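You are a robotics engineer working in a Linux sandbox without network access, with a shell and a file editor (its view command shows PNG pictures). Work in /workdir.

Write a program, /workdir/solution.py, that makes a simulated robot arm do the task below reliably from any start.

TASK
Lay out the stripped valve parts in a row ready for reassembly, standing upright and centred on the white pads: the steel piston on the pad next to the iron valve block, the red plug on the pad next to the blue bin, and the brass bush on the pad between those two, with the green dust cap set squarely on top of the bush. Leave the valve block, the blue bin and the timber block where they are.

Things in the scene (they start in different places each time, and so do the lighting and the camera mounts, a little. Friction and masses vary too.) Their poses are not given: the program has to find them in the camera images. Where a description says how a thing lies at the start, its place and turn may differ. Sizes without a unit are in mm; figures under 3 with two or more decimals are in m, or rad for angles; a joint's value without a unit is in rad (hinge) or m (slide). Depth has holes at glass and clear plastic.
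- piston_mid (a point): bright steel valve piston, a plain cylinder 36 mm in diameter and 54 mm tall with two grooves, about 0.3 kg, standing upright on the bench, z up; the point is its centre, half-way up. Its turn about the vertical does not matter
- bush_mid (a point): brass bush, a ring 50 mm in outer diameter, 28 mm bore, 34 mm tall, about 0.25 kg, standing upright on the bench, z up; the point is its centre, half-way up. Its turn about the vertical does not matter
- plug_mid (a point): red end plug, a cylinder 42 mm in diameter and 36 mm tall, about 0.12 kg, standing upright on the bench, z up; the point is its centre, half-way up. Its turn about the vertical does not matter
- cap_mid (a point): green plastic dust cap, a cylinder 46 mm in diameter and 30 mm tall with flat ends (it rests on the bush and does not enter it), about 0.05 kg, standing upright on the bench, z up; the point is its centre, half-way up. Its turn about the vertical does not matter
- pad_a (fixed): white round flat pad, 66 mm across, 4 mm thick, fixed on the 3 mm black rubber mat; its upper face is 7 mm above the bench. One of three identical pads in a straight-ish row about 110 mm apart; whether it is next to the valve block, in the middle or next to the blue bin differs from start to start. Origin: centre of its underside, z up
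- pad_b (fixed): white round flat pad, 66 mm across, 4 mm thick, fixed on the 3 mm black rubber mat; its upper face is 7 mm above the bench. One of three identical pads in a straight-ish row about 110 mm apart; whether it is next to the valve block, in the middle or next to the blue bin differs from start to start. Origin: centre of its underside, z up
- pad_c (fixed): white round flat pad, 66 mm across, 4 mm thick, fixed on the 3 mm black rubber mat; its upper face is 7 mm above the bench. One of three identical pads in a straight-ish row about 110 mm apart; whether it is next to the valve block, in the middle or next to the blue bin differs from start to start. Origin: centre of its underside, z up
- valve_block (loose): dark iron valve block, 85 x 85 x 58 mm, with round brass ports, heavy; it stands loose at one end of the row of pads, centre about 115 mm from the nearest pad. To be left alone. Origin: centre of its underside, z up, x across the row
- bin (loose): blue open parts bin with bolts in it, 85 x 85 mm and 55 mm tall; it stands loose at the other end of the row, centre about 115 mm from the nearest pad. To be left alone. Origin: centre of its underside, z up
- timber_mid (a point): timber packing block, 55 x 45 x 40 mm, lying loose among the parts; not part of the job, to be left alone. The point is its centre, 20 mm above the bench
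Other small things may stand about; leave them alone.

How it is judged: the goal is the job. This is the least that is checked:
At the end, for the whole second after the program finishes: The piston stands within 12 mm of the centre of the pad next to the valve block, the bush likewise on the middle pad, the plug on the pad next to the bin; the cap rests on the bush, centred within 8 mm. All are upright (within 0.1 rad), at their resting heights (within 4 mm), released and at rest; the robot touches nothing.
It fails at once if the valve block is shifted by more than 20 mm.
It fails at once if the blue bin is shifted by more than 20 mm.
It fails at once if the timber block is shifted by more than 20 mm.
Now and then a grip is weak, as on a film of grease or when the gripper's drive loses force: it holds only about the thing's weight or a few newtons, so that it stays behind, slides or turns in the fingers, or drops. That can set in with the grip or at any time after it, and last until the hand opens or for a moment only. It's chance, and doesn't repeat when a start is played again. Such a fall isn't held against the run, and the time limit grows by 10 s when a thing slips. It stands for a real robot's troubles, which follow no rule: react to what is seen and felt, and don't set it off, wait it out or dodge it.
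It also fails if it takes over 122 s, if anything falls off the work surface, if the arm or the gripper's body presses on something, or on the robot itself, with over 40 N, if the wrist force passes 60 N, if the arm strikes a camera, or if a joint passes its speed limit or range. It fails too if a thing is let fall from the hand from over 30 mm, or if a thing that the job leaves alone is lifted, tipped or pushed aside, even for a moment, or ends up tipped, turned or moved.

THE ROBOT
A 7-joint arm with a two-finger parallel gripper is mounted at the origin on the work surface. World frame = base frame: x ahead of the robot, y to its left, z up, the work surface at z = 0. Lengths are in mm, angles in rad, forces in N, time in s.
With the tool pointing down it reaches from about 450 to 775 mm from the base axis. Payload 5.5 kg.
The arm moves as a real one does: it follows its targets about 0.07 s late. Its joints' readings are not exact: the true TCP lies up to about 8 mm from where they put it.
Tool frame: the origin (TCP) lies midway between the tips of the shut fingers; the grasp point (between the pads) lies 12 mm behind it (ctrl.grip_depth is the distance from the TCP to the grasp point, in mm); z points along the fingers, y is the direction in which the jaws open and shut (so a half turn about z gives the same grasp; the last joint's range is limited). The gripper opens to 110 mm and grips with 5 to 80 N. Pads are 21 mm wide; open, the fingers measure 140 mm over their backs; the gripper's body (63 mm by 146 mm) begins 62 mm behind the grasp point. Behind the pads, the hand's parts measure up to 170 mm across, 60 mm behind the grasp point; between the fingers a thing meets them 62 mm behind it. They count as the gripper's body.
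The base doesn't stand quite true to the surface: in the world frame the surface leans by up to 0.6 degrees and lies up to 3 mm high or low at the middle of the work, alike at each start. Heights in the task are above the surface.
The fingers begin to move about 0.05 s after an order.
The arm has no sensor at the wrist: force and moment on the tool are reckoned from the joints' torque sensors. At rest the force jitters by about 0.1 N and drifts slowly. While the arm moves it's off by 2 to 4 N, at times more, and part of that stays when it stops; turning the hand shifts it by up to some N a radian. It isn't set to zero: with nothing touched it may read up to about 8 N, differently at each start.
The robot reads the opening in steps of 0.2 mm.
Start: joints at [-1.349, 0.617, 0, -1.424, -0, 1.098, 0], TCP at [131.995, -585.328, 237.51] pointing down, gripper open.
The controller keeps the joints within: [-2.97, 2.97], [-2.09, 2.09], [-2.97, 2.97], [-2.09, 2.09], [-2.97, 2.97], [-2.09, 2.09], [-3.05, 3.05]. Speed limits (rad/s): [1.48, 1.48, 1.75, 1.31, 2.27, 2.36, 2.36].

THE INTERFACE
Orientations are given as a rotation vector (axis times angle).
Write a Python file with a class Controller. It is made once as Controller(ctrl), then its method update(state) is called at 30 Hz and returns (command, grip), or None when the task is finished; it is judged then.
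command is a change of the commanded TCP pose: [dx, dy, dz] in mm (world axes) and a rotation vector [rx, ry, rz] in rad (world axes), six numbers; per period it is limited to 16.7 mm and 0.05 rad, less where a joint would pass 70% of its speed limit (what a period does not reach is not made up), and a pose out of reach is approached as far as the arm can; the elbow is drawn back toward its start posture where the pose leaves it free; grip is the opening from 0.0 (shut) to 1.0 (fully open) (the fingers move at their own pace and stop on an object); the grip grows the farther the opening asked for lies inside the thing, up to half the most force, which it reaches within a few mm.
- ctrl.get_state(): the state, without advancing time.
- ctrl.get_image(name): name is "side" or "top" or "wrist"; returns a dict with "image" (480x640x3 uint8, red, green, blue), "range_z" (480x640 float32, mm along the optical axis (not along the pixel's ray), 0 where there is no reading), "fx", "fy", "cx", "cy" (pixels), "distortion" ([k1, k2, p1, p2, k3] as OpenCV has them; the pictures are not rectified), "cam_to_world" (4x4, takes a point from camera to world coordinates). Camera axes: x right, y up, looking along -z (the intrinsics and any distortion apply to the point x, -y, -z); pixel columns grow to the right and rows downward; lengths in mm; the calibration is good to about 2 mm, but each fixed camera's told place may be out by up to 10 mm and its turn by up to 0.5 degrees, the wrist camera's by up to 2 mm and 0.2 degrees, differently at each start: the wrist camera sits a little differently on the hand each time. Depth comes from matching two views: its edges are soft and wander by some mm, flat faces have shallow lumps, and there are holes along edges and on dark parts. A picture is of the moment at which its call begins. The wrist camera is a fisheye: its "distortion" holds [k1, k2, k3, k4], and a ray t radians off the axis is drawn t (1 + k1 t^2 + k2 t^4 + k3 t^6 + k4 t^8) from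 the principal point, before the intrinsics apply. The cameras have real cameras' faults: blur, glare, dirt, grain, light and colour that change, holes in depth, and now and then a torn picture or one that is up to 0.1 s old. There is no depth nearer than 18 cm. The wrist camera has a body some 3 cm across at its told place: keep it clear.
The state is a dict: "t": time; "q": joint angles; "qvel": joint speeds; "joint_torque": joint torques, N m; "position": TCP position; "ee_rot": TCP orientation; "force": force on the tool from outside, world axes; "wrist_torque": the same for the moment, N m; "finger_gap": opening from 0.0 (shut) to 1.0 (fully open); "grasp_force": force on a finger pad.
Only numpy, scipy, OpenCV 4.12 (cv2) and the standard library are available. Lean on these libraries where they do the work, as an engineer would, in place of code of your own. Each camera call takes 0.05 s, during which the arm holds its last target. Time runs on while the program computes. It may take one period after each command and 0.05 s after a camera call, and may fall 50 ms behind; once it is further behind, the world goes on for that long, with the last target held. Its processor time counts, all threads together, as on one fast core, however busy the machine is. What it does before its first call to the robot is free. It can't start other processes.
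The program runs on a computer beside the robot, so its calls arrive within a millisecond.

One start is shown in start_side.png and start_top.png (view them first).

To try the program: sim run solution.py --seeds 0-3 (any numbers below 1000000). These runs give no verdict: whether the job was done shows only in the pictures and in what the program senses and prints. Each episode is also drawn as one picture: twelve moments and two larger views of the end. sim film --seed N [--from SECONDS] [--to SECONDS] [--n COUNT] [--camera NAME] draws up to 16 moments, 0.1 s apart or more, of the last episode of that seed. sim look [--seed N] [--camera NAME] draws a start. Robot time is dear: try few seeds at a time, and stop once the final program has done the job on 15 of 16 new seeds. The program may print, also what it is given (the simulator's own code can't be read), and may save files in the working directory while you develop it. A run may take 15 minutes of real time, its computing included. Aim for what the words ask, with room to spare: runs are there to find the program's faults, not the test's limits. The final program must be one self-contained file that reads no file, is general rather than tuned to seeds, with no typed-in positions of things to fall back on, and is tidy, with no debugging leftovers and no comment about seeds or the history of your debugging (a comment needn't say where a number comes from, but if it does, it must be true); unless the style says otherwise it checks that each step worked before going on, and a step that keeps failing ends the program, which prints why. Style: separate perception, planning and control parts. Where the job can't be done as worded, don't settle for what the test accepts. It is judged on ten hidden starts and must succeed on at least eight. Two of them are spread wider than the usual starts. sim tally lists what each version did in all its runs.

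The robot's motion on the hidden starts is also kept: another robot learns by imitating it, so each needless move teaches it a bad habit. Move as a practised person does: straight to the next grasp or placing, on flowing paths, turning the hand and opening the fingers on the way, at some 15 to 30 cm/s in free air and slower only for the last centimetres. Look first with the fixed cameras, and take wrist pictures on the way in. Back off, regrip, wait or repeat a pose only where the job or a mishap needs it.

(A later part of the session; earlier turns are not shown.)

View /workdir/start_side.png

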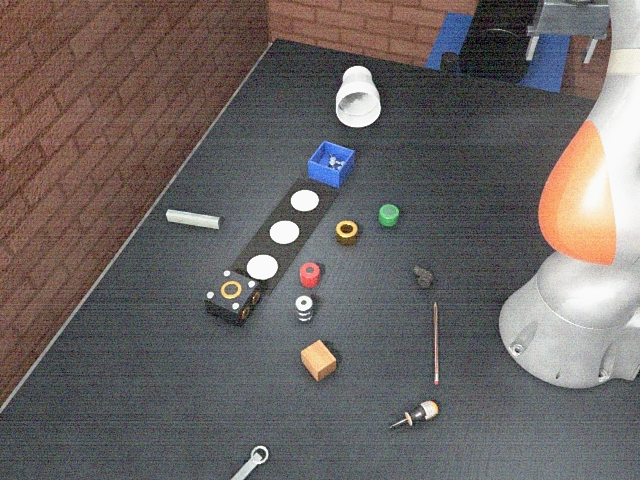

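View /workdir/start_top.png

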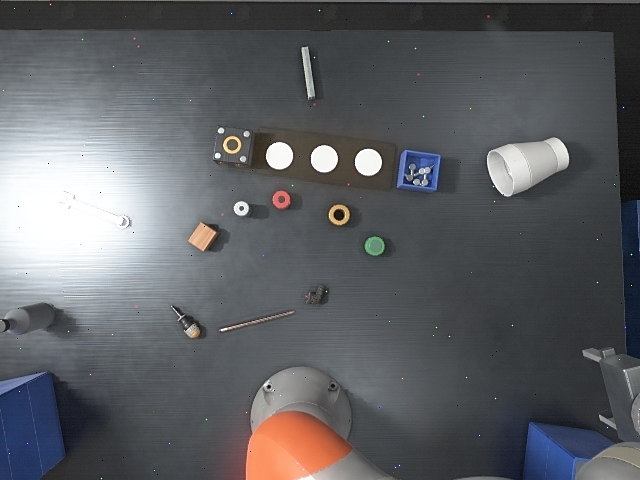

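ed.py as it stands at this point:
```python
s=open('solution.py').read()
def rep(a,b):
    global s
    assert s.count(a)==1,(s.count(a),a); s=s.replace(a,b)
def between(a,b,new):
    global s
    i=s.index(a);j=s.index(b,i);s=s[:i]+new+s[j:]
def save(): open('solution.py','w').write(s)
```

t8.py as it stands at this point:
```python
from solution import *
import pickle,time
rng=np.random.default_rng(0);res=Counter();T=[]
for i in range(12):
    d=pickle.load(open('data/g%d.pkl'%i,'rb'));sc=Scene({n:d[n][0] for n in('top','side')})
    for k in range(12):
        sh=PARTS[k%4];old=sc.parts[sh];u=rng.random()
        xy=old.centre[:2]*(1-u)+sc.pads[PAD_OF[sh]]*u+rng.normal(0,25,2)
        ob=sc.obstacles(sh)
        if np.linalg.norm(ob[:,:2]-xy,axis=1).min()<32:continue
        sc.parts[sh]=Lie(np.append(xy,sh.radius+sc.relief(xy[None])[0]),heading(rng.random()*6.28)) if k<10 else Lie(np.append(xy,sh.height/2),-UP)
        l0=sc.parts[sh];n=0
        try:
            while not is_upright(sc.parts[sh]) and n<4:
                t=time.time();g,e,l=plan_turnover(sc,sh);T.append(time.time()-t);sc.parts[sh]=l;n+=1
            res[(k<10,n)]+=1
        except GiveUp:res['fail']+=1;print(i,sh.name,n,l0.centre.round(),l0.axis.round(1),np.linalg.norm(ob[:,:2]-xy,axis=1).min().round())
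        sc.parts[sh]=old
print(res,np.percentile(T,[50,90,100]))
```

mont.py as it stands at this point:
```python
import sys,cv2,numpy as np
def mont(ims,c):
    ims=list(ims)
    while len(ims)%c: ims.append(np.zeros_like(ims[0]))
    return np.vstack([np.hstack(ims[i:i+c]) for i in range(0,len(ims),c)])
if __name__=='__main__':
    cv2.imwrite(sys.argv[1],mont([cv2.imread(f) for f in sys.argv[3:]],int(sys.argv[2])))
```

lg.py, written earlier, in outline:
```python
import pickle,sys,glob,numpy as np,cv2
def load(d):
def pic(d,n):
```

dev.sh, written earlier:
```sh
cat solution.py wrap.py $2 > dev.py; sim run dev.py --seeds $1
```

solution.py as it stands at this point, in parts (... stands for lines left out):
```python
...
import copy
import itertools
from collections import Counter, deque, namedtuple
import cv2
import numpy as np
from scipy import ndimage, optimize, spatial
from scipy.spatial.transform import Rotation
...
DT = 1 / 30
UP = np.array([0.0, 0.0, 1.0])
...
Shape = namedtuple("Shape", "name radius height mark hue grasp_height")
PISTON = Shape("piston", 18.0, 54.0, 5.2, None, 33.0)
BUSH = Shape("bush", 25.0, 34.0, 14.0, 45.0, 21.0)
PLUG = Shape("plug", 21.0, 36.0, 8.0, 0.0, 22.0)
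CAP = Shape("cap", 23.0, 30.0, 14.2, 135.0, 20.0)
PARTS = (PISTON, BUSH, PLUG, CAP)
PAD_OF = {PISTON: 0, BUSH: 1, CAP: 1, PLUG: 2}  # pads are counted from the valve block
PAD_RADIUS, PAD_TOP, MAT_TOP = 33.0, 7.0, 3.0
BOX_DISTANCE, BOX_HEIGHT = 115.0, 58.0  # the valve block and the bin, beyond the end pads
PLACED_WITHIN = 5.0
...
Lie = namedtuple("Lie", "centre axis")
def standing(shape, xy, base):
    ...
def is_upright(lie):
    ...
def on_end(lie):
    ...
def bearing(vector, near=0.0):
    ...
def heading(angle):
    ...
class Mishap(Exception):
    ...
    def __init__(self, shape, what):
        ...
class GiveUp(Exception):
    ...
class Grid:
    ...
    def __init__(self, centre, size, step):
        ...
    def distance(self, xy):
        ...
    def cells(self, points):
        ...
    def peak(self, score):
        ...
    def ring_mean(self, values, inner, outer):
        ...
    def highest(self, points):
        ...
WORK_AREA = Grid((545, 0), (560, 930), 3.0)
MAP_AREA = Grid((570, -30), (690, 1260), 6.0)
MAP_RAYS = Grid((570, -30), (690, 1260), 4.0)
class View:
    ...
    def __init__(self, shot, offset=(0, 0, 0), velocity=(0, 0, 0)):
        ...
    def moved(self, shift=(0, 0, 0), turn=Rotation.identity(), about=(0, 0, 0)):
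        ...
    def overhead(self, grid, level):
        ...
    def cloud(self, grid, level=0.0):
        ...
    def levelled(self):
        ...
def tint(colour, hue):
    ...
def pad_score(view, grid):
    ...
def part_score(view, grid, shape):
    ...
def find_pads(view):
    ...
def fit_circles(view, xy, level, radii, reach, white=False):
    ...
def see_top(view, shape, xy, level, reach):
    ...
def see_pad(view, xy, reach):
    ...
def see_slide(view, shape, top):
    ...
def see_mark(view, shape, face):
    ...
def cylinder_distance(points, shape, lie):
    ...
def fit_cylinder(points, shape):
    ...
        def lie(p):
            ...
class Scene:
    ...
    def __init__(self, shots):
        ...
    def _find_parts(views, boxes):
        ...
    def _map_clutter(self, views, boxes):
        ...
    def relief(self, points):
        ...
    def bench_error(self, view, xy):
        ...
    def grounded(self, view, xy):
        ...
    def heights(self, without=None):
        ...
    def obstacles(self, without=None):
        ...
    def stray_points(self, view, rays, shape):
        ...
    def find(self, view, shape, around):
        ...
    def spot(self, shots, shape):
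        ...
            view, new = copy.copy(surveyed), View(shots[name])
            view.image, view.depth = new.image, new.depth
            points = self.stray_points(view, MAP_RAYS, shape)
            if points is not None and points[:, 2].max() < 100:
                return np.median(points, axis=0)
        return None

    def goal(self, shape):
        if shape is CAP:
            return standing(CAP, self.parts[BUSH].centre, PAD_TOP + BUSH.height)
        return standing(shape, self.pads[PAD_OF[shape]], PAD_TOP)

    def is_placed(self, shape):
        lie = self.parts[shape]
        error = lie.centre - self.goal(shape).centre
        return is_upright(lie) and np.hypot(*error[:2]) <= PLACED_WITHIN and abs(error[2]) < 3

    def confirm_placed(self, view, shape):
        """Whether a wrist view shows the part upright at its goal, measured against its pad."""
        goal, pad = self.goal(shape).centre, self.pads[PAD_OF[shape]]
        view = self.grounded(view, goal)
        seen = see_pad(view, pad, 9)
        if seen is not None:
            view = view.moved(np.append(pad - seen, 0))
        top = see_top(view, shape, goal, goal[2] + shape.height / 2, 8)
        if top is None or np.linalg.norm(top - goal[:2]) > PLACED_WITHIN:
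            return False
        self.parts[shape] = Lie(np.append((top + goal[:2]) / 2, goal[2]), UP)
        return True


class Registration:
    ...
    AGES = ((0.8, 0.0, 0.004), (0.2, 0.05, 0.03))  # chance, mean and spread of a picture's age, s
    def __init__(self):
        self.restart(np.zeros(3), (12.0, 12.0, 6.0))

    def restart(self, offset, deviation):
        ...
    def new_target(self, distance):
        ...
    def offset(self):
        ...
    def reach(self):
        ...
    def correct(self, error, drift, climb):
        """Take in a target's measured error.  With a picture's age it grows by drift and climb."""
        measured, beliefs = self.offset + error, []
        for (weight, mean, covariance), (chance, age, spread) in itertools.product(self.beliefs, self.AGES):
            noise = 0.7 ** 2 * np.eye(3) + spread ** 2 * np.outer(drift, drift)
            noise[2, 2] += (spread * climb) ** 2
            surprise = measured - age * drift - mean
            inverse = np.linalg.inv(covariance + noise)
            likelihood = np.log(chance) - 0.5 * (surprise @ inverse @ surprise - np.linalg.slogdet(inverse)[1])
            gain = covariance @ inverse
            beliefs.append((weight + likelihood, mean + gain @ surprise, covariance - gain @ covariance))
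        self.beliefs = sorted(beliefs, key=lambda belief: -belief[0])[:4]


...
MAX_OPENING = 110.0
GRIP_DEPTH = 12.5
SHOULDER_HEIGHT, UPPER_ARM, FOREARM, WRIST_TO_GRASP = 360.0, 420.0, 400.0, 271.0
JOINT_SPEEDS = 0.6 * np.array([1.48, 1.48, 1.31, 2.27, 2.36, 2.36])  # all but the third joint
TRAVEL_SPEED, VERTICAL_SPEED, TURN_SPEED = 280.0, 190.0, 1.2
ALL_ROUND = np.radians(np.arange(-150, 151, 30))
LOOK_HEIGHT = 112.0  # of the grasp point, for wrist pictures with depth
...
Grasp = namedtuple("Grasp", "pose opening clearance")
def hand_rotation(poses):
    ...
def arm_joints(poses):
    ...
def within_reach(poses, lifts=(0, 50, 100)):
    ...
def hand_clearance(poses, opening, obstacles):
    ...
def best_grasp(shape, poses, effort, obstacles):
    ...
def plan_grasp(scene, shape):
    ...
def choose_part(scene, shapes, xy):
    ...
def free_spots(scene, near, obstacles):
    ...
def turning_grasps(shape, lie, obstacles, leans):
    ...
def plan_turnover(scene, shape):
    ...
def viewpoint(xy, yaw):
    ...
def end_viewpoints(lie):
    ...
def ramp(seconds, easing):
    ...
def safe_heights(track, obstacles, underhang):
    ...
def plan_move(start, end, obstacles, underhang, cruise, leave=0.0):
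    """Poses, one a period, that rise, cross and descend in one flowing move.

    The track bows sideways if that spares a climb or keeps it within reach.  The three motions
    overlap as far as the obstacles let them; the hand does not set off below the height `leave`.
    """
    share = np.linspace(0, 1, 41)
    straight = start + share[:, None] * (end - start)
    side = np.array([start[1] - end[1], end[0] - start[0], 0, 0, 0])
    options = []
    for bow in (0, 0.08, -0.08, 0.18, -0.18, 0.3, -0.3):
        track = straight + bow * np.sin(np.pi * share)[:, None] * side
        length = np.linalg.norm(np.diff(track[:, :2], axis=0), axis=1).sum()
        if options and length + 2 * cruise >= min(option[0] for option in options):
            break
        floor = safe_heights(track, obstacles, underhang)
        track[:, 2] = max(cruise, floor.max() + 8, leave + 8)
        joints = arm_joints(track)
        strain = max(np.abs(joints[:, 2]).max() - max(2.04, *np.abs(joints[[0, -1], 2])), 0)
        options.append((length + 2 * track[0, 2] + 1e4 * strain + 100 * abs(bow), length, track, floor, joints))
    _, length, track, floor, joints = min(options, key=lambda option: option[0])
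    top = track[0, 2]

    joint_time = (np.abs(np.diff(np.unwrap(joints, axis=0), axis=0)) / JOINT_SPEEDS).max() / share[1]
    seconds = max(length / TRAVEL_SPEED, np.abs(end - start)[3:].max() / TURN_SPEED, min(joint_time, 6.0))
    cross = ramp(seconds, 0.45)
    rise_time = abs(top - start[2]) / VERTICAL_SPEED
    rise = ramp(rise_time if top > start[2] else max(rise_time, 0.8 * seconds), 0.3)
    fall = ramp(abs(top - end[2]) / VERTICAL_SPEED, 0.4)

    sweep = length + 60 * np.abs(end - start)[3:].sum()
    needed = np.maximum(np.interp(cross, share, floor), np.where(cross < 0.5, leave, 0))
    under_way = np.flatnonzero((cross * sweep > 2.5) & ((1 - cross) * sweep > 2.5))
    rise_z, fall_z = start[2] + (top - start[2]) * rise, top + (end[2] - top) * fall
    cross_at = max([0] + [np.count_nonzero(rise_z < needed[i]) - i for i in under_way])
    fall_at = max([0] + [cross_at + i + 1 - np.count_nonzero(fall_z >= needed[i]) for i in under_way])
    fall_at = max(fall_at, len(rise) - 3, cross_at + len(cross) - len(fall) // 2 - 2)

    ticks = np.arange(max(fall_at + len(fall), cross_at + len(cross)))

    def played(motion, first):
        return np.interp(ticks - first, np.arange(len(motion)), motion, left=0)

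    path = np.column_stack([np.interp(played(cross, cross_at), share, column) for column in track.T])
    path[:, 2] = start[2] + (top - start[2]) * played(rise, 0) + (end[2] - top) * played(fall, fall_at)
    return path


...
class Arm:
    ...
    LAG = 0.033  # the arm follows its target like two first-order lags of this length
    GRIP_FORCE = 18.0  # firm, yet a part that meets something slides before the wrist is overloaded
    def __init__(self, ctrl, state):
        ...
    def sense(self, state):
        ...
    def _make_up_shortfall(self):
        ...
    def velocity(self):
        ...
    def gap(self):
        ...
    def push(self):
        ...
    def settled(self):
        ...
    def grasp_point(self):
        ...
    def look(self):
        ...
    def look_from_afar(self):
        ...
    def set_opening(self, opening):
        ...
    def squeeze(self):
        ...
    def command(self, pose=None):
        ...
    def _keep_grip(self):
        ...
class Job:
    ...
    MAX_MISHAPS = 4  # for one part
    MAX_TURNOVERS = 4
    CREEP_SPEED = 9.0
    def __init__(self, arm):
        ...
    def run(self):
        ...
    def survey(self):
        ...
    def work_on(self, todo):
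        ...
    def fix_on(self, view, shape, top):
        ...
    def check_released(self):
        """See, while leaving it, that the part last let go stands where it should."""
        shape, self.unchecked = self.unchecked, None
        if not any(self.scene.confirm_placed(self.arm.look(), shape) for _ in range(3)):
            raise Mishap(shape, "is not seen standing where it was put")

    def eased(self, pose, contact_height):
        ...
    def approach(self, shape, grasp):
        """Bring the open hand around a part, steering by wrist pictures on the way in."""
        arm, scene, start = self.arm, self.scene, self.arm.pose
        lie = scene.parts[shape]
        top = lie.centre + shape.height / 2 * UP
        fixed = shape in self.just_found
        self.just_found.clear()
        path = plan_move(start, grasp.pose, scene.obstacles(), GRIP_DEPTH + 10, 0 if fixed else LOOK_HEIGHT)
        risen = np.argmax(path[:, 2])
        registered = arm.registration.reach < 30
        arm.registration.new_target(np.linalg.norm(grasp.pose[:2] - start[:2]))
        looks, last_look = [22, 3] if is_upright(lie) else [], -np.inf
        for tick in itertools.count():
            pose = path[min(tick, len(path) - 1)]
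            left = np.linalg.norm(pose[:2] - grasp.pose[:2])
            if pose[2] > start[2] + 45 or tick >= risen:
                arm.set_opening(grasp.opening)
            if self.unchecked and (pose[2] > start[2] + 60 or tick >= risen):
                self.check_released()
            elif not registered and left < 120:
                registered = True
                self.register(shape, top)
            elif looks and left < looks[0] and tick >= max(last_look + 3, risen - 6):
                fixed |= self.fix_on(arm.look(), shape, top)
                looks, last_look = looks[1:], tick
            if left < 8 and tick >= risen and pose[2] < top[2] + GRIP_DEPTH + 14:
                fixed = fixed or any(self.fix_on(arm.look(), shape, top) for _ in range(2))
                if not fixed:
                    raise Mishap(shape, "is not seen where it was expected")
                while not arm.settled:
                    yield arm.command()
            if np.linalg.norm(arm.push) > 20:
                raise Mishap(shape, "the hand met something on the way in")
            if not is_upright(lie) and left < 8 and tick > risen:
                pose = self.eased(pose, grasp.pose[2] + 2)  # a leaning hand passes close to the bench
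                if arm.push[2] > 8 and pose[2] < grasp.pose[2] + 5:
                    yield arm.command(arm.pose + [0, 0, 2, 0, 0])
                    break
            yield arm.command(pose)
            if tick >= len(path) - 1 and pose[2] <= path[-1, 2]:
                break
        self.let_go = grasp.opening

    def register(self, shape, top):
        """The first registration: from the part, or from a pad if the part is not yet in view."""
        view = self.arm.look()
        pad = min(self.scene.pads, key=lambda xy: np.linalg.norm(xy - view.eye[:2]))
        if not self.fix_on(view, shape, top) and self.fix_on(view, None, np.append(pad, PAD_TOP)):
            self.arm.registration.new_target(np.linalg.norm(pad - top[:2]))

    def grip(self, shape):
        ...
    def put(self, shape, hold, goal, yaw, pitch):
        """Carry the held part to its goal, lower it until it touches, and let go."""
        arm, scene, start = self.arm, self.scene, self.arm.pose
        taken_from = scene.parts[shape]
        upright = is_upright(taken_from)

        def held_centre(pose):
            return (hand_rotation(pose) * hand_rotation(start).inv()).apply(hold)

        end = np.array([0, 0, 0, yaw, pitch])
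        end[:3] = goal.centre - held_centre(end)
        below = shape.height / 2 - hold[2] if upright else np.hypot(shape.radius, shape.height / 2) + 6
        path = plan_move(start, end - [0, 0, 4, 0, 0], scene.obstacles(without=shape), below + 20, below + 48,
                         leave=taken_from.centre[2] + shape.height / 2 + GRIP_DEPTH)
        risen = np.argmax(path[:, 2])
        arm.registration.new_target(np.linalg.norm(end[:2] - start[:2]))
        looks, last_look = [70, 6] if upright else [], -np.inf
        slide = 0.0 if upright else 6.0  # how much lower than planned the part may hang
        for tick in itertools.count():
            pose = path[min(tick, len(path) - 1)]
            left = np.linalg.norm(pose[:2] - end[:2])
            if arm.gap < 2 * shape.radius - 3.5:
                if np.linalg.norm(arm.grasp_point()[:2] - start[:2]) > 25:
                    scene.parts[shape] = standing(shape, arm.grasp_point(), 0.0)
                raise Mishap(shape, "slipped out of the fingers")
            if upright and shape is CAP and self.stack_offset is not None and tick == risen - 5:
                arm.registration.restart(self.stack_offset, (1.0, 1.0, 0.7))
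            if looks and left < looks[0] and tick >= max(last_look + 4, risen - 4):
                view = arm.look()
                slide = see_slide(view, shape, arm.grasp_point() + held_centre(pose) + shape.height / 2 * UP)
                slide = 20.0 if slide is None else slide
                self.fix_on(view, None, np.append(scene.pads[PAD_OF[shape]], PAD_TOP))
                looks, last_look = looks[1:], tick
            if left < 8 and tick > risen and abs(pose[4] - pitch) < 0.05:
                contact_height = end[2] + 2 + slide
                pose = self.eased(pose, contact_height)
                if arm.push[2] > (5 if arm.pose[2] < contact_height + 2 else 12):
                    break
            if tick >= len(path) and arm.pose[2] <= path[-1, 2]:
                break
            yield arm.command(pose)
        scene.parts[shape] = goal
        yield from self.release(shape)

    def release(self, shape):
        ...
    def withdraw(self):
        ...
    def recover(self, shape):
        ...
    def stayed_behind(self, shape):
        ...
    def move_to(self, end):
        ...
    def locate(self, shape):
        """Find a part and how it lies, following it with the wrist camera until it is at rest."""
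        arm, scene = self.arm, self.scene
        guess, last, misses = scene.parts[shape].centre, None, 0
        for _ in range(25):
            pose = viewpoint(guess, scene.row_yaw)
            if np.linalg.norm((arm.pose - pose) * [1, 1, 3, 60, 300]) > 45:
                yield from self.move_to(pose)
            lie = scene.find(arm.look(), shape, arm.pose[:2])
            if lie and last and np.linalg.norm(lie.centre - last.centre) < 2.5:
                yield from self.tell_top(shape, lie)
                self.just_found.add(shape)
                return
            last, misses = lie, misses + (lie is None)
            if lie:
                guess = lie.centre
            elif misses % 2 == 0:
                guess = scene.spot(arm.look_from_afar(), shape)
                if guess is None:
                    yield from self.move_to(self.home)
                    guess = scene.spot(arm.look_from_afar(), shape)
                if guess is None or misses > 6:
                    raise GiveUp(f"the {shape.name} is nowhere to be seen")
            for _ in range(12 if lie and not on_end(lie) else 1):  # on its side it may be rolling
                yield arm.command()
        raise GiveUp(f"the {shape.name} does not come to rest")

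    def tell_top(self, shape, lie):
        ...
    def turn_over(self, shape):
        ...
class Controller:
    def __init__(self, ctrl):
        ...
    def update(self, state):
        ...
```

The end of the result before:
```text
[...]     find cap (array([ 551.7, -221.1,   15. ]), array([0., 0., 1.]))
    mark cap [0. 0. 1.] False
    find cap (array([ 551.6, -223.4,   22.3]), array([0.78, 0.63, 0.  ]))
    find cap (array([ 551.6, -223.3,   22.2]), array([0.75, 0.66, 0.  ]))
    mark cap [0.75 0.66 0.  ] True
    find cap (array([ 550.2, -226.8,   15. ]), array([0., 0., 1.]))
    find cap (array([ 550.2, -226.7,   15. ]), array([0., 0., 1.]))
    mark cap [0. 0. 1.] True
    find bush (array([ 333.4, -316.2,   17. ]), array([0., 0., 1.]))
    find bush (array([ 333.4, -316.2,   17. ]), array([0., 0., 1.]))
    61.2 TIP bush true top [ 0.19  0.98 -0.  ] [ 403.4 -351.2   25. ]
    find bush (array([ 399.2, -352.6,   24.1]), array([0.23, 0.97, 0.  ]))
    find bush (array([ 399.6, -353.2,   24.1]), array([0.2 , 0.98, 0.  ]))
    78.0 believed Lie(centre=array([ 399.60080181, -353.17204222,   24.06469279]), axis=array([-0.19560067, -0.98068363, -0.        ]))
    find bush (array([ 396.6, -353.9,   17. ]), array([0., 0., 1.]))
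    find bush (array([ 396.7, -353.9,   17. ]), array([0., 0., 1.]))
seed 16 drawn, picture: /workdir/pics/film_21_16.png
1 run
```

```bash
cd /workdir; cat > p3.py <<'EOF'
from ed import *
rep("if arm.gap < 2 * shape.radius - 3.5:",'if arm.gap < 2 * shape.radius - 3.5 and arm.state["grasp_force"] < 1:')
rep("""        floor = safe_heights(track, obstacles, underhang)
""","""        sweep = length + 60 * np.abs(end - start)[3:].sum()
        floor = safe_heights(track, obstacles, underhang) if sweep > 5 else np.zeros(len(track))
""")
rep("track[:, 2] = max(cruise, floor.max() + 8, leave + 8)","track[:, 2] = max(cruise, floor.max() + 8, leave + 8, end[2])")
rep("""100 * abs(bow), length, track, floor, joints))
    _, length, track, floor, joints =""","""100 * abs(bow), length, sweep, track, floor, joints))
    _, length, sweep, track, floor, joints =""")
rep("""    sweep = length + 60 * np.abs(end - start)[3:].sum()
    needed""","    needed")
rep("""                view = arm.look()
                slide = see_slide(view, shape, arm.grasp_point() + held_centre(pose) + shape.height / 2 * UP)
                slide = 20.0 if slide is None else slide
                self.fix_on(view, None, np.append(scene.pads[PAD_OF[shape]], PAD_TOP))
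                looks, last_look = looks[1:], tick
""","""                view = arm.look()
                slide = see_slide(view, shape, arm.grasp_point() + held_centre(pose) + shape.height / 2 * UP)
                self.fix_on(view, None, np.append(scene.pads[PAD_OF[shape]], PAD_TOP))
                looks, last_look = looks[1:] if slide is not None or len(looks) > 1 or doubted else looks, tick
                doubted, slide = slide is None, 20.0 if slide is None else slide
""".replace("""                looks, last_look = looks[1:] if slide is not None or len(looks) > 1 or doubted else looks, tick
                doubted, slide = slide is None, 20.0 if slide is None else slide
""","""                looks, last_look = looks[1:], tick
                if slide is None:
                    slide, looks, second_try = 20.0, looks or second_try, []
"""))
rep("        looks, last_look = [70, 6] if upright else [], -np.inf\n","        looks, second_try, last_look = [70, 6] if upright else [], [6], -np.inf  # at these distances to go\n")
rep("""            lie = scene.find(arm.look(), shape, arm.pose[:2])
""","""            view = arm.look()
            if not arm.registration.known:
                self.fix_on(view, None, np.append(scene.nearest_pad(view.eye), PAD_TOP))
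                view = arm.look()
            lie = scene.find(view, shape, arm.pose[:2])
""")
rep("registered = arm.registration.reach < 30","registered = arm.registration.known")
rep("pad = min(self.scene.pads, key=lambda xy: np.linalg.norm(xy - view.eye[:2]))","pad = self.scene.nearest_pad(view.eye)")
rep("    def goal(self, shape):","""    def nearest_pad(self, point):
        return min(self.pads, key=lambda xy: np.linalg.norm(xy - point[:2]))

    def goal(self, shape):""")
rep("        self.restart(np.zeros(3), (12.0, 12.0, 6.0))\n","        self.known = False\n        self.restart(np.zeros(3), (12.0, 12.0, 6.0))\n")
rep("belief: -belief[0])[:4]\n","belief: -belief[0])[:4]\n        self.known = True\n")
save()
EOF
python3 p3.py; python3 t8.py | tail -1; rm -rf logs/*; sh dev.sh 20-27
```

```text
Counter({(True, 1): 73, (True, 2): 29, (False, 2): 21, 'fail': 2}) [0.02164745 0.04225068 0.09165764]
seed 20: ran (19.51 s, 0.06 s of it while the program computed)
  peaks (forces smoothed over 0.04 s; joint_speed as a share of its limit): {'wrist_N': 21.25, 'joint_speed': 0.55}
  printed:
    logs/1799219081559_29428
seed 21: ran (22.53 s, 0.05 s of it while the program computed)
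  peaks (forces smoothed over 0.04 s; joint_speed as a share of its limit): {'wrist_N': 16.82, 'joint_speed': 0.55}
  printed:
    logs/1799219081381_29427
seed 22: ran (20.4 s, 0.05 s of it while the program computed)
  peaks (forces smoothed over 0.04 s; joint_speed as a share of its limit): {'wrist_N': 11.95, 'joint_speed': 0.54}
  printed:
    logs/1799219081365_29426
seed 23: ran (24.53 s, 0.05 s of it while the program computed)
  peaks (forces smoothed over 0.04 s; joint_speed as a share of its limit): {'wrist_N': 10.82, 'joint_speed': 0.53}
  printed:
    logs/1799219081376_29429
seed 24: ran (20.92 s)
  peaks (forces smoothed over 0.04 s; joint_speed as a share of its limit): {'wrist_N': 13.37, 'joint_speed': 0.57}
  printed:
    logs/1799219194076_2572
seed 25: ran (21.41 s, 0.06 s of it while the program computed)
  peaks (forces smoothed over 0.04 s; joint_speed as a share of its limit): {'wrist_N': 16.48, 'joint_speed': 0.56}
  printed:
    logs/1799219196925_2575
seed 26: ran (21.71 s, 0.06 s of it while the program computed)
  peaks (forces smoothed over 0.04 s; joint_speed as a share of its limit): {'wrist_N': 15.22, 'joint_speed': 0.56}
  printed:
    logs/1799219213813_3253
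seed 27: ran (22.57 s, 0.05 s of it while the program computed)
  peaks (forces smoothed over 0.04 s; joint_speed as a share of its limit): {'wrist_N': 14.17, 'joint_speed': 0.55}
  printed:
    logs/1799219215572_3309
seed 20 drawn, picture: /workdir/pics/film_29_20.png
seed 21 drawn, picture: /workdir/pics/film_29_21.png
seed 22 drawn, picture: /workdir/pics/film_29_22.png
seed 23 drawn, picture: /workdir/pics/film_29_23.png
seed 24 drawn, picture: /workdir/pics/film_29_24.png
seed 25 drawn, picture: /workdir/pics/film_29_25.png
seed 26 drawn, picture: /workdir/pics/film_29_26.png
seed 27 drawn, picture: /workdir/pics/film_29_27.png
8 run
```

```bash
cd /workdir; cat > ends.py <<'E'
import sys,cv2,glob
from mont import mont
fs=sorted(glob.glob('pics/film_%s_*.png'%sys.argv[1]))
cv2.imwrite('m2.png',mont([cv2.putText(cv2.imread(f)[675:1125,:600].copy(),f[5:],(200,20),0,.6,(0,255,255)) for f in fs],4 if len(fs)>6 else 3))
E
python3 ends.py 29; cat > st.py <<'E'
from lg import *
from solution import *
import solution
from collections import defaultdict
S=defaultdict(list)
for d in sorted(glob.glob('logs/*')):
    L=load(d);n=0
    for l in L:
        for e in l['ev']:
            if e[0]=='pic':n+=1
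            else:
                S[e[1],e[2]].append(e[-1])
                if e[-1]<(0.24 if e[2]==33 else .3) or (e[1] in('confirm_placed','grip') and np.abs(e[5]).max()>2):print(d[-9:],'%.1f'%l['st']['t'],n-1,e[1:])
    sh={k:pic(d,i) for i,k in enumerate(('top','side'))};sc=Scene(sh);vs=list(sc.fixed_views.values());o=[]
    for p in PARTS:
        s=np.mean([part_score(v,WORK_AREA,p) for v in vs],0);a=WORK_AREA.peak(s);s[WORK_AREA.distance(a[0])<40]=0;o+=['%.2f/%.2f'%(a[1],s.max())]
    print(d,'pics',n,len(vs),o,'cpu max %.0f'%(1e3*max(l['cpu'] for l in L[1:])),'lag err',max(np.abs(l['st']['position']-l['cmd']).max() for l in L if l['step']=='put' and l['ev'] and l['ev'][-1][1]=='grip').round(1))
for k in sorted(S):print(k,len(S[k]),np.percentile(S[k],[0,10,50]).round(2).tolist())
E
python3 st.py
```

View /workdir/m2.png

```text
logs/1799219081365_29426 pics 27 2 ['0.84/0.27', '0.44/0.26', '0.84/0.23', '0.73/0.17'] cpu max 64 lag err 0.2
376_29429 1.9 2 ('fix_on', 17.5, 54.0, 34.0, [-2.4, -0.4], 0.29)
376_29429 14.2 17 ('grip', 22.5, 30.0, 6, [-0.0, 0.9], 0.27)
logs/1799219081376_29429 pics 27 2 ['0.81/0.31', '0.52/0.24', '0.83/0.27', '0.75/0.16'] cpu max 64 lag err 0.2
381_29427 12.6 17 ('grip', 22.5, 30.0, 6, [0.5, 0.1], 0.26)
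logs/1799219081381_29427 pics 27 2 ['0.81/0.27', '0.53/0.23', '0.82/0.27', '0.76/0.16'] cpu max 77 lag err 0.2
559_29428 18.2 26 ('confirm_placed', 33.0, 7.0, 9, [3.4, 1.5], 0.32)
559_29428 18.2 26 ('confirm_placed', 22.5, 71.0, 8, [-3.9, -1.8], 0.45)
logs/1799219081559_29428 pics 27 2 ['0.81/0.31', '0.45/0.22', '0.79/0.30', '0.72/0.16'] cpu max 57 lag err 0.2
4076_2572 17.6 24 ('see_slide', 22.5, 99.0, 1.2, [-0.0, 0.0], 0.29)
4076_2572 18.0 25 ('see_slide', 22.5, 98.2, 1.2, [0.7, 0.2], 0.29)
logs/1799219194076_2572 pics 27 2 ['0.71/0.36', '0.51/0.21', '0.79/0.28', '0.76/0.16'] cpu max 73 lag err 0.2
6925_2575 18.1 24 ('fix_on', 33.0, 7.0, 12.0, [-2.2, -12.1], 0.0)
logs/1799219196925_2575 pics 27 2 ['0.67/0.32', '0.48/0.21', '0.71/0.33', '0.70/0.18'] cpu max 71 lag err 0.2
3813_3253 7.9 11 ('grip', 22.5, 30.0, 6, [1.0, 2.2], 0.27)
3813_3253 7.9 11 ('grip', 22.5, 30.0, 6, [1.8, 3.1], 0.32)
3813_3253 8.5 12 ('see_slide', 22.5, 96.7, 1.2, [-1.1, -1.4], 0.0)
3813_3253 8.5 12 ('see_slide', 22.5, 96.7, 1.2, [-0.5, -0.9], 0.29)
3813_3253 8.5 12 ('put', 22.5, 96.7, 1.5, [-1.1, -1.5], 0.27)
3813_3253 8.5 12 ('put', 22.5, 93.7, 1.5, [-2.8, -0.9], 0.0)
3813_3253 8.5 12 ('put', 22.5, 90.7, 1.5, [-2.8, -0.9], 0.0)
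3813_3253 8.5 12 ('put', 22.5, 87.7, 1.5, [-2.8, -2.8], 0.0)
3813_3253 8.5 12 ('put', 22.5, 84.7, 1.5, [-2.8, -2.8], 0.0)
3813_3253 8.5 12 ('put', 22.5, 81.7, 1.5, [2.8, -2.8], 0.0)
3813_3253 8.5 12 ('put', 22.5, 78.7, 1.5, [1.5, -2.8], 0.0)
3813_3253 8.5 12 ('put', 22.5, 75.7, 1.5, [0.2, -2.8], 0.0)
3813_3253 8.5 12 ('put', 22.5, 72.7, 1.5, [-1.0, -2.8], 0.0)
3813_3253 8.9 13 ('see_slide', 22.5, 98.7, 1.2, [-1.1, -1.6], 0.0)
3813_3253 10.3 14 ('confirm_placed', 33.0, 7.0, 9, [2.1, 1.4], 0.43)
3813_3253 10.3 14 ('confirm_placed', 22.5, 71.0, 8, [-3.5, -3.6], 0.34)
logs/1799219213813_3253 pics 27 2 ['0.81/0.37', '0.51/0.23', '0.77/0.21', '0.64/0.15'] cpu max 116 lag err 0.3
5572_3309 21.2 26 ('confirm_placed', 33.0, 7.0, 9, [2.8, 1.6], 0.36)
5572_3309 21.2 26 ('confirm_placed', 22.5, 71.0, 8, [-2.3, -1.8], 0.47)
logs/1799219215572_3309 pics 27 2 ['0.79/0.38', '0.50/0.18', '0.78/0.32', '0.77/0.19'] cpu max 60 lag err 0.2
('confirm_placed', 17.5) 8 [0.42, 0.43, 0.46]
('confirm_placed', 20.5) 8 [0.42, 0.47, 0.52]
('confirm_placed', 22.5) 8 [0.34, 0.34, 0.38]
('confirm_placed', 24.5) 8 [0.41, 0.42, 0.45]
('confirm_placed', 33.0) 32 [0.32, 0.36, 0.42]
('fix_on', 17.5) 20 [0.29, 0.47, 0.57]
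('fix_on', 20.5) 19 [0.39, 0.47, 0.57]
('fix_on', 22.5) 16 [0.33, 0.38, 0.49]
('fix_on', 24.5) 17 [0.39, 0.51, 0.59]
('fix_on', 33.0) 64 [0.0, 0.35, 0.42]
('grip', 17.5) 8 [0.41, 0.42, 0.5]
('grip', 20.5) 8 [0.35, 0.41, 0.46]
('grip', 22.5) 10 [0.26, 0.27, 0.32]
('grip', 24.5) 8 [0.47, 0.48, 0.49]
('put', 22.5) 9 [0.0, 0.0, 0.0]
('see_slide', 17.5) 16 [0.36, 0.38, 0.46]
('see_slide', 20.5) 16 [0.39, 0.42, 0.46]
('see_slide', 22.5) 18 [0.0, 0.2, 0.32]
('see_slide', 24.5) 16 [0.38, 0.41, 0.45]
```

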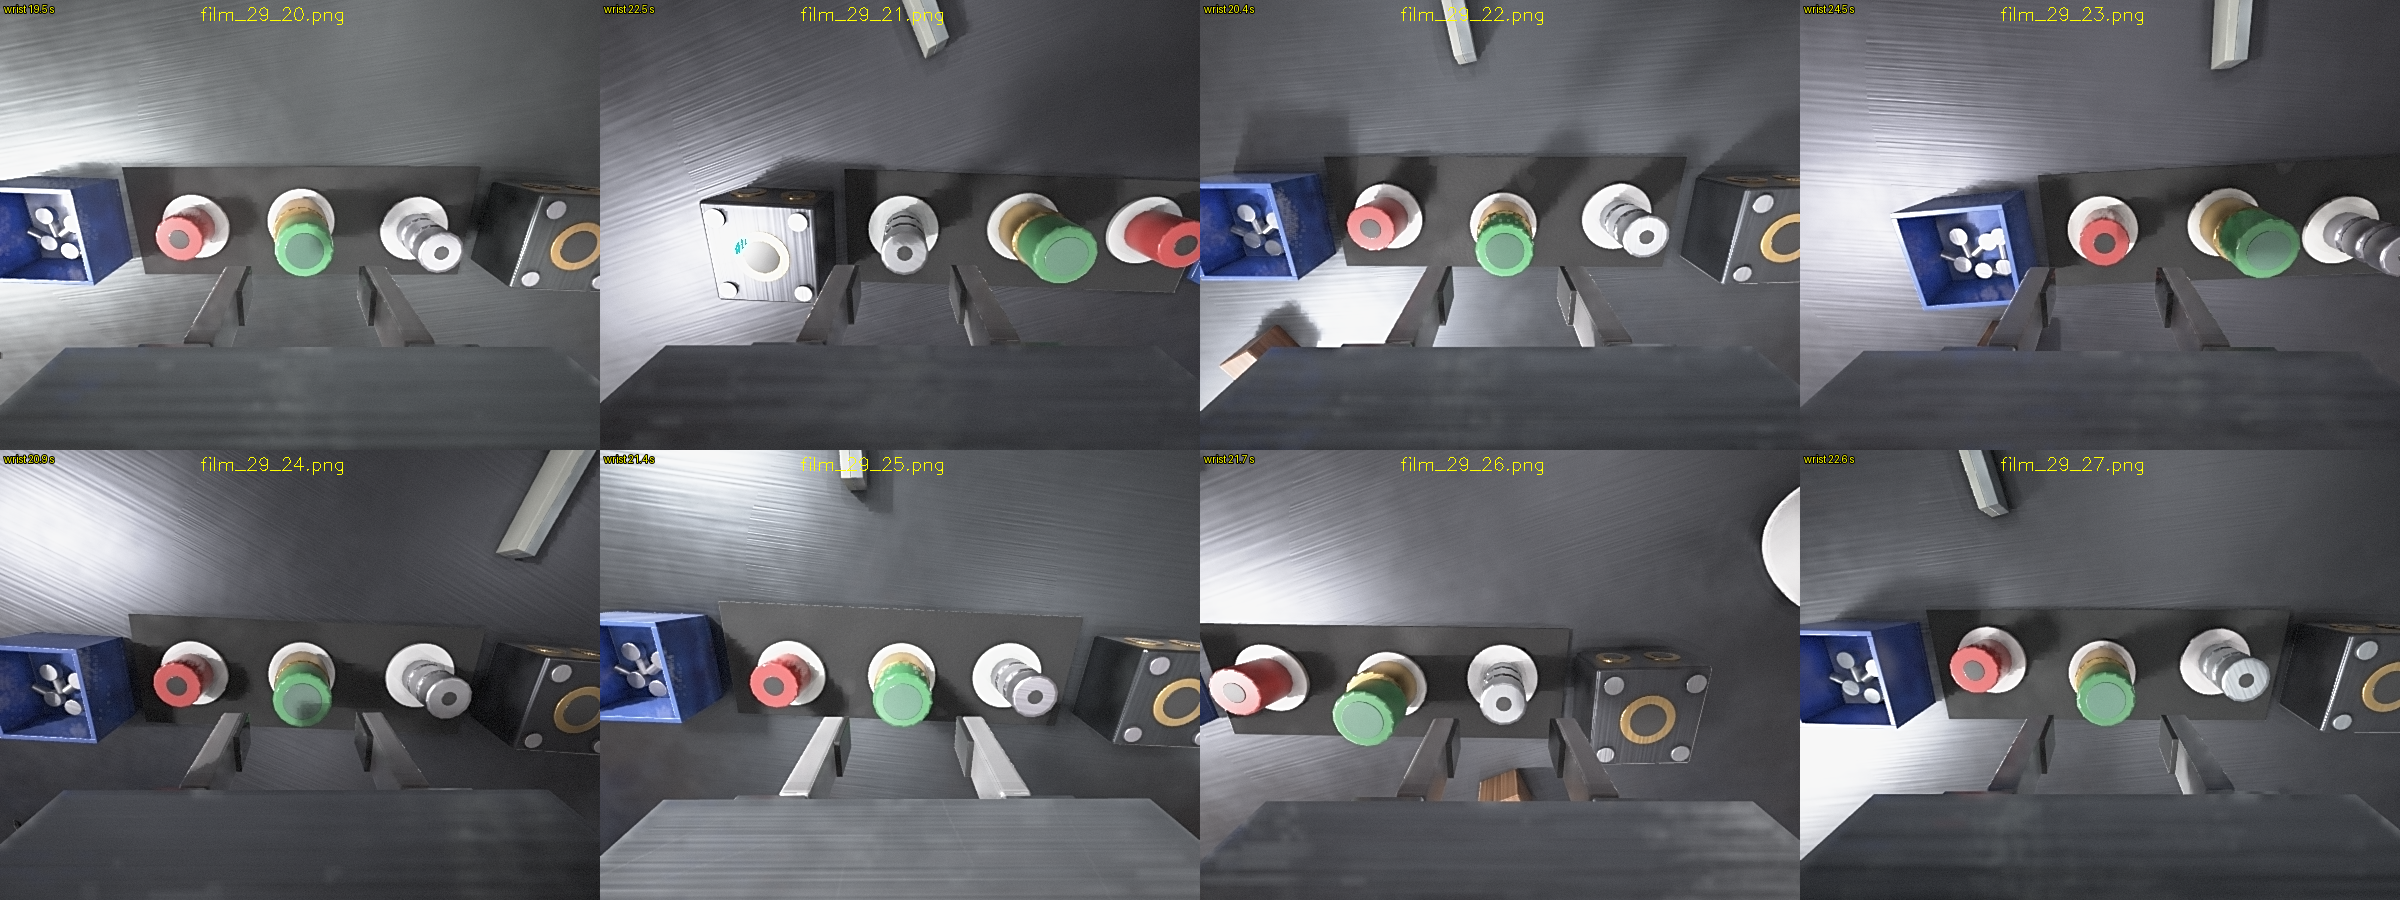

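```bash
cd /workdir; cat > t9.py <<'E'
from lg import *
from solution import *
from mont import mont
ims=[]
for k,n in (('29428',26),('3309',26),('3253',14),('3253',11),('3253',12),('29427',17),('2575',24)):
    d=glob.glob('logs/*_'+k)[0];s=pic(d,n);v=View(s,s['off']);sc=Scene({k:pic(d,i) for i,k in enumerate(('top','side'))})
    p=s['st']['position']-s['off']
    c,l=(sc.pads[1],7) if n in(26,14,24) else (p[:2],p[2]+22.5)
    print(sc.bench_error(v,c))
    im=v.overhead(Grid(c,120,.3),l)[0].astype('u1')[:400,:400,::-1].copy();cv2.circle(im,(200,200),int((33 if l==7 else 23)/.3),(0,0,255));ims.append(im)
cv2.imwrite('m.png',mont(ims,4))
E
python3 t9.py
```

View /workdir/m.png

```text
0.19733619689941406
-0.35433492064476013
0.16365385055541992
None
0.11370563507080078
None
0.4630885124206543
```

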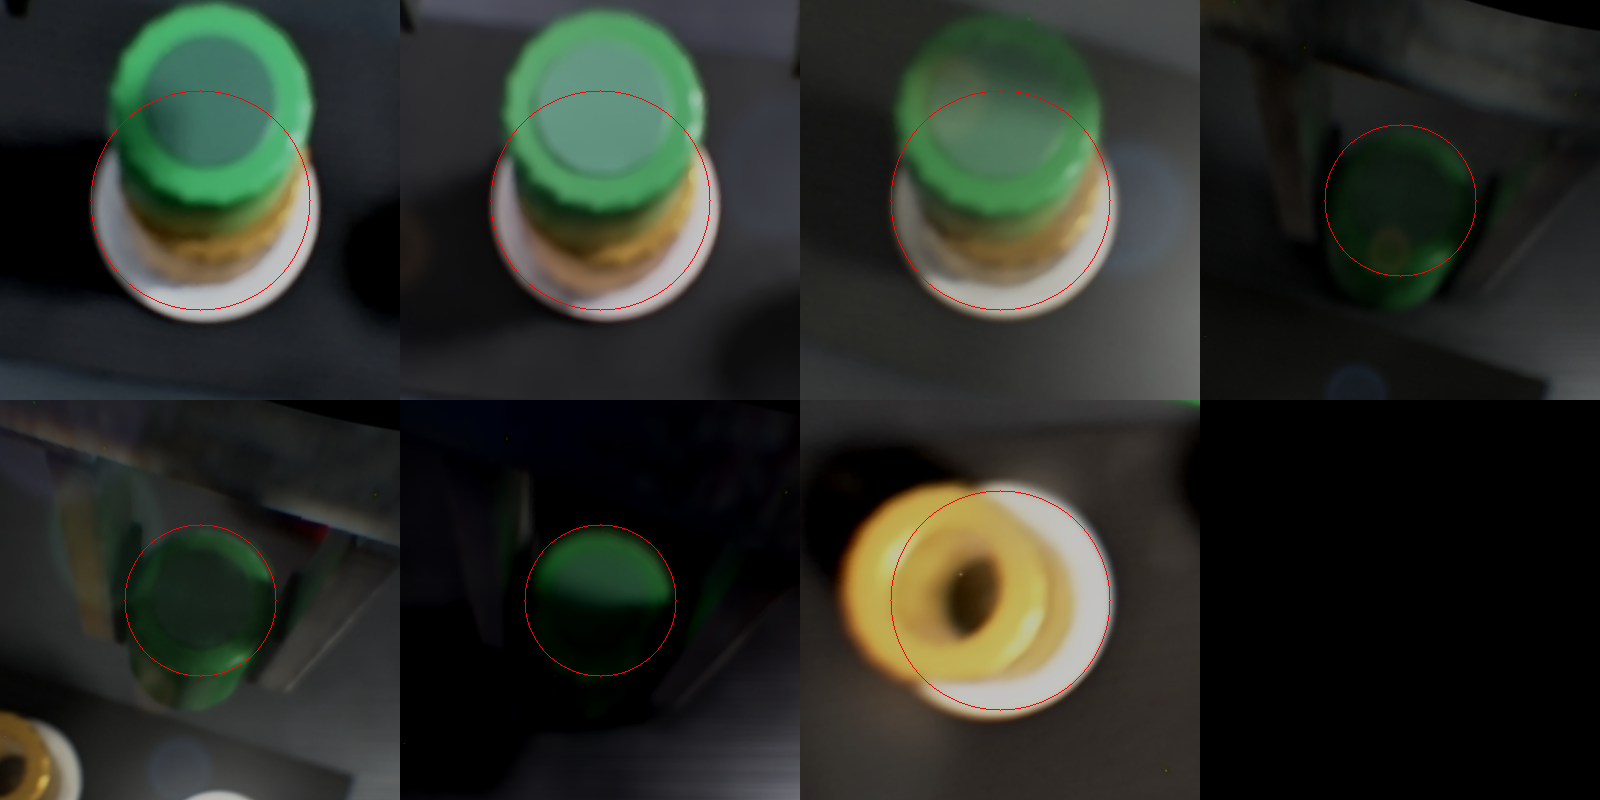

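```bash
cd /workdir; cat > t10.py <<'E'
from lg import *
from solution import *
np.set_printoptions(precision=2)
R={}
for d in sorted(glob.glob('logs/*')):
    L=load(d);sc=Scene({k:pic(d,i) for i,k in enumerate(('top','side'))})
    for l in L:
        if l['ev'] and l['ev'][0][0]=='pic' and l['ev'][-1][1]=='confirm_placed':
            s=pic(d,l['ev'][0][1]);sh=[p for p in PARTS if p.radius-.5==l['ev'][-1][2]][0];pad=sc.pads[PAD_OF[sh]];v=sc.grounded(View(s,s['off']),pad)
            top=see_top(v,sh,pad,l['ev'][-1][3],8);h=heading(sc.row_yaw)[:2]
            for lv,r in ((7,33),(5,33),(5,34),(5,34.5),(5,35)):
                c,sco=fit_circles(v,pad,lv,(r,),9,white=True);R.setdefault((lv,r),[]).append([(c-pad)@h,(top-c)@h,np.linalg.norm(top-c),sco])
for k,v in R.items():print(k,np.mean(v,0),np.std(v,0),np.max(v,0))
E
python3 t10.py
```

```text
(7, 33) [ 0.44 -0.15  1.2   0.42] [0.84 1.08 1.12 0.04] [3.16 1.24 5.01 0.49]
(5, 33) [0.07 0.22 1.33 0.39] [0.89 1.12 1.09 0.05] [2.87 1.62 5.01 0.47]
(5, 34) [-1.02  1.31  1.82  0.46] [0.84 1.1  0.85 0.04] [1.64 2.71 4.24 0.53]
(5, 34.5) [-1.47  1.76  2.16  0.48] [0.81 1.09 0.79 0.04] [1.12 3.1  4.   0.57]
(5, 35) [-1.94  2.23  2.56  0.47] [0.82 1.1  0.78 0.05] [0.64 3.53 3.82 0.6 ]
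```

```bash
cd /workdir; for k in 29428 3309 3253; do python3 lg.py logs/*_$k | grep -E "24\.5|22\.5|release" | sed -E "s/, 'wrist'//g" | cut -c1-220; echo; done
```

```text
5.39 release [ 559.5 -102.4   40. ] [-8.8  0. ] off [-0.8  0.6 -1. ] cpu 0
6.34 approach [474.5 -88.2 103.4] [-8.8  0. ] off [ 1.7  1.4 -1. ] cpu 33 (9) ('fix_on', 24.5, 34.0, 12.0, [2.6, 0.8], 0.59)
6.56 approach [455.5 -85.1  77.2] [-8.8  0. ] off [ 1.2  1.5 -1. ] cpu 37 (10) ('fix_on', 24.5, 34.0, 12.0, [-0.7, 0.2], 0.61)
7.34 put [452.8 -84.6  21.2] [-8.8  0. ] off [ 1.2  1.5 -1. ] cpu 36 (11) ('grip', 24.5, 34.0, 6, [0.1, 0.4], 0.49)
8.09 put [531.4 -29.   69. ] [-8.8  0. ] off [ 1.7  0.4 -1.1] cpu 47 (12) ('see_slide', 24.5, 82.0, 1.2, [-0.3, 0.1], 0.41) ('fix_on', 33.0, 7.0, 12.4, [0.5, -1.1], 0.48)
8.44 put [580.4   5.5  60.4] [-8.8  0. ] off [ 2.5  0.3 -1. ] cpu 56 (13) ('see_slide', 24.5, 80.1, 1.2, [-0.1, 0.0], 0.42) ('fix_on', 33.0, 7.0, 12.0, [1.4, -0.3], 0.4)
9.26 release [584.2   8.2  28.3] [-8.8  0. ] off [ 2.5  0.3 -1. ] cpu 0
9.79 approach [567.9  16.6  91.5] [-8.8  0. ] off [ 2.5  0.3 -1. ] cpu 55 (14) ('confirm_placed', 33.0, 7.0, 9, [0.1, -0.4], 0.46) ('confirm_placed', 24.5, 41.0, 8, [-0.4, 0.1], 0.45)
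13.22 release [594.2 114.2  29.3] [-8.8  0. ] off [ 4.5  0.1 -1. ] cpu 0
14.24 approach [492.9 190.7  99.5] [-8.8  0. ] off [ 7.3  0.6 -1.2] cpu 39 (21) ('fix_on', 22.5, 30.0, 12.0, [3.0, 0.4], 0.54)
14.43 approach [481.7 199.2  77.2] [-8.8  0. ] off [ 7.   0.9 -1.3] cpu 33 (22) ('fix_on', 22.5, 30.0, 12.0, [-0.4, 0.5], 0.53)
15.21 put [479.9 200.5  20.2] [-8.8  0. ] off [ 7.   0.9 -1.3] cpu 51 (23) ('grip', 22.5, 30.0, 6, [0.7, 0.4], 0.31)
16.23 put [552.9  64.9  91. ] [-8.8  0. ] off [-3.  -2.6 -0.6] cpu 47 (24) ('see_slide', 22.5, 101.0, 1.2, [-0.5, 0.2], 0.32) ('fix_on', 33.0, 7.0, 12.0, [-4.8, -10.6], 0.41)
16.57 put [581.3  12.2  85.6] [-8.8  0. ] off [-0.4 -1.8 -0.5] cpu 47 (25) ('see_slide', 22.5, 100.1, 1.2, [-0.3, 0.3], 0.31) ('fix_on', 33.0, 7.0, 12.0, [6.4, 2.1], 0.35)
17.39 release [583.4   8.3  60.9] [-8.8  0. ] off [-0.4 -1.8 -0.5] cpu 0
18.16  [583.4   8.3 125.9] [-8.8  0. ] off [-0.4 -1.8 -0.5] cpu 52 (26) ('confirm_placed', 33.0, 7.0, 9, [3.4, 1.5], 0.32) ('confirm_placed', 22.5, 71.0, 8, [-3.9, -1.8], 0.45)

5.95 release [659.9   4.2  28.9] [-6.6  0. ] off [-6.9 -4.2 -3.9] cpu 0
10.12 release [ 634.7 -212.9   39.7] [-6.6  0. ] off [-9.1 -5.  -2.9] cpu 0
11.73 approach [509.   23.6 103.4] [-6.6  0. ] off [-7.7 -2.8 -4.4] cpu 45 (15) ('fix_on', 24.5, 34.0, 16.3, [1.5, 2.3], 0.49)
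11.95 approach [499.9  40.7  77.2] [-6.6  0. ] off [-7.8 -2.6 -4.4] cpu 50 (16) ('fix_on', 24.5, 34.0, 12.0, [-0.2, 0.4], 0.61)
12.70 put [498.8  42.8  21.2] [-6.6  0. ] off [-7.8 -2.6 -4.4] cpu 49 (17) ('grip', 24.5, 34.0, 6, [-0.4, -0.9], 0.49)
13.62 put [588.6 -52.7  69. ] [-6.6  0. ] off [-7.6 -4.5 -3.2] cpu 52 (18) ('see_slide', 24.5, 82.0, 1.2, [-0.1, 0.3], 0.45) ('fix_on', 33.0, 7.0, 13.6, [0.3, -2.0], 0.52)
14.00 put [632.3 -99.   60.4] [-6.6  0. ] off [-7.5 -4.7 -3.1] cpu 49 (19) ('see_slide', 24.5, 80.0, 1.2, [-0.1, 0.5], 0.43) ('fix_on', 33.0, 7.0, 12.0, [0.0, -0.3], 0.34)
14.92 release [ 635.3 -102.2   27.4] [-6.6  0. ] off [-7.5 -4.7 -3.1] cpu 0
15.45 approach [628.  -83.6  90.6] [-6.6  0. ] off [-7.5 -4.7 -3.1] cpu 55 (20) ('confirm_placed', 33.0, 7.0, 9, [-0.1, 0.4], 0.46) ('confirm_placed', 24.5, 41.0, 8, [0.9, -0.5], 0.47)
16.73 approach [507.  226.6  99.5] [-6.6  0. ] off [-5.7 -2.1 -4.8] cpu 46 (21) ('fix_on', 22.5, 30.0, 18.8, [1.8, 2.6], 0.41)
16.95 approach [500.5 243.3  70.8] [-6.6  0. ] off [-5.7 -2.  -4.7] cpu 51 (22) ('fix_on', 22.5, 30.0, 12.0, [0.1, 0.3], 0.53)
17.70 put [500.  244.7  20.2] [-6.6  0. ] off [-5.7 -2.  -4.7] cpu 50 (23) ('grip', 22.5, 30.0, 6, [-0.3, -0.6], 0.33)
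19.22 put [597.4 -47.7  89. ] [-6.6  0. ] off [-12.3  -7.5  -3. ] cpu 57 (24) ('see_slide', 22.5, 99.0, 1.2, [-0.2, 0.2], 0.34) ('fix_on', 33.0, 7.0, 12.0, [-3.1, -10.6], 0.41)
19.57 put [632.7 -98.7  85.9] [-6.6  0. ] off [-10.4  -6.2  -3. ] cpu 56 (25) ('see_slide', 22.5, 98.8, 1.2, [0.0, 0.2], 0.36) ('fix_on', 33.0, 7.0, 12.0, [4.8, 3.1], 0.35)
20.45 release [ 635.6 -102.7   60.4] [-6.6  0. ] off [-10.4  -6.2  -3. ] cpu 0
21.22  [ 635.6 -102.7  125.4] [-6.6  0. ] off [-10.4  -6.2  -3. ] cpu 49 (26) ('confirm_placed', 33.0, 7.0, 9, [2.8, 1.6], 0.36) ('confirm_placed', 22.5, 71.0, 8, [-2.3, -1.8], 0.47)

2.36 approach [ 430.4 -149.8  112. ] [-35.1   0. ] off [ 9.2 -8.6 -1.9] cpu 53 (2) ('fix_on', 24.5, 34.0, 34.0, [9.2, -8.7], 0.39)
2.77 approach [430.7 -49.9  99.5] [-28.   0.] off [ 8.9 -8.4 -1.9] cpu 51 (3) ('fix_on', 24.5, 34.0, 12.0, [-0.6, 0.3], 0.57)
2.96 approach [430.4 -34.3  77.2] [-27.   0.] off [ 8.7 -8.1 -1.9] cpu 52 (4) ('fix_on', 24.5, 34.0, 12.0, [-0.6, 0.5], 0.62)
3.71 put [430.3 -31.7  21.2] [-26.8   0. ] off [ 8.7 -8.1 -1.9] cpu 65 (5) ('grip', 24.5, 34.0, 6, [0.2, 0.7], 0.54)
4.62 put [508.6 -86.9  85. ] [-20.8   0. ] off [ 8.7 -9.2 -1.2] cpu 61 (6) ('see_slide', 24.5, 98.0, 1.2, [-0.1, 0.3], 0.49) ('fix_on', 33.0, 7.0, 12.4, [0.0, -1.1], 0.55)
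5.01 put [ 558.5 -122.2   72.4] [-17.   0.] off [ 8.6 -9.3 -1.1] cpu 47 (7) ('see_slide', 24.5, 94.3, 1.2, [-0.1, 0.2], 0.48) ('fix_on', 33.0, 7.0, 12.0, [-0.2, -0.2], 0.44)
5.92 release [ 561.5 -124.3   27.9] [-16.8   0. ] off [ 8.6 -9.3 -1.1] cpu 1
6.46 approach [ 553.5 -105.9   91.1] [-16.8   0. ] off [ 8.6 -9.3 -1.1] cpu 62 (8) ('confirm_placed', 33.0, 7.0, 9, [-0.5, 0.3], 0.44) ('confirm_placed', 24.5, 41.0, 8, [0.5, -0.6], 0.44)
6.91 approach [514.1 -16.3  99.5] [-16.8   0. ] off [ 10.3 -10.4  -1.3] cpu 52 (9) ('fix_on', 22.5, 30.0, 12.0, [1.7, -1.2], 0.51)
7.09 approach [508.3  -3.1  77.2] [-16.8   0. ] off [ 10.2 -10.2  -1.3] cpu 51 (10) ('fix_on', 22.5, 30.0, 12.0, [-0.1, 0.3], 0.5)
7.88 put [507.4  -1.   20.2] [-16.8   0. ] off [ 10.2 -10.2  -1.3] cpu 67 (11) ('grip', 22.5, 30.0, 6, [1.0, 2.2], 0.27) ('grip', 22.5, 30.0, 6, [1.8, 3.1], 0.32)
8.53 put [534.4 -65.6  88.9] [-16.8   0. ] off [  3.8 -10.7  -1.1] cpu 115 (12) ('see_slide', 22.5, 96.7, 1.2, [-1.1, -1.4], 0.0) ('see_slide', 22.5, 96.7, 1.2, [-0.5, -0.9], 0.29) ('put', 22.5, 96.7, 1.5, [-1.1, -1.5], 
8.88 put [ 558.1 -122.3   85.9] [-16.8   0. ] off [  5.8 -10.   -0.9] cpu 55 (13) ('see_slide', 22.5, 98.7, 1.2, [-1.1, -1.6], 0.0) ('see_slide', 22.5, 98.7, 1.2, [-0.8, -0.9], 0.33) ('fix_on', 33.0, 7.0, 12.0, [4.9, 1.5
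9.69 release [ 560. -127.   61.] [-16.8   0. ] off [  5.8 -10.   -0.9] cpu 0
10.32 approach [531.6 -95.2 112. ] [-16.8   0.9] off [  5.8 -10.   -0.9] cpu 54 (14) ('confirm_placed', 33.0, 7.0, 9, [2.1, 1.4], 0.43) ('confirm_placed', 22.5, 71.0, 8, [-3.5, -3.6], 0.34)
14.19 release [600.4 -16.8  29.2] [-16.8   5. ] off [  9.3 -10.2  -1.1] cpu 0
19.56 release [ 536.8 -227.5   39.7] [-16.8   0. ] off [  7.7 -10.3  -0.5] cpu 2
```

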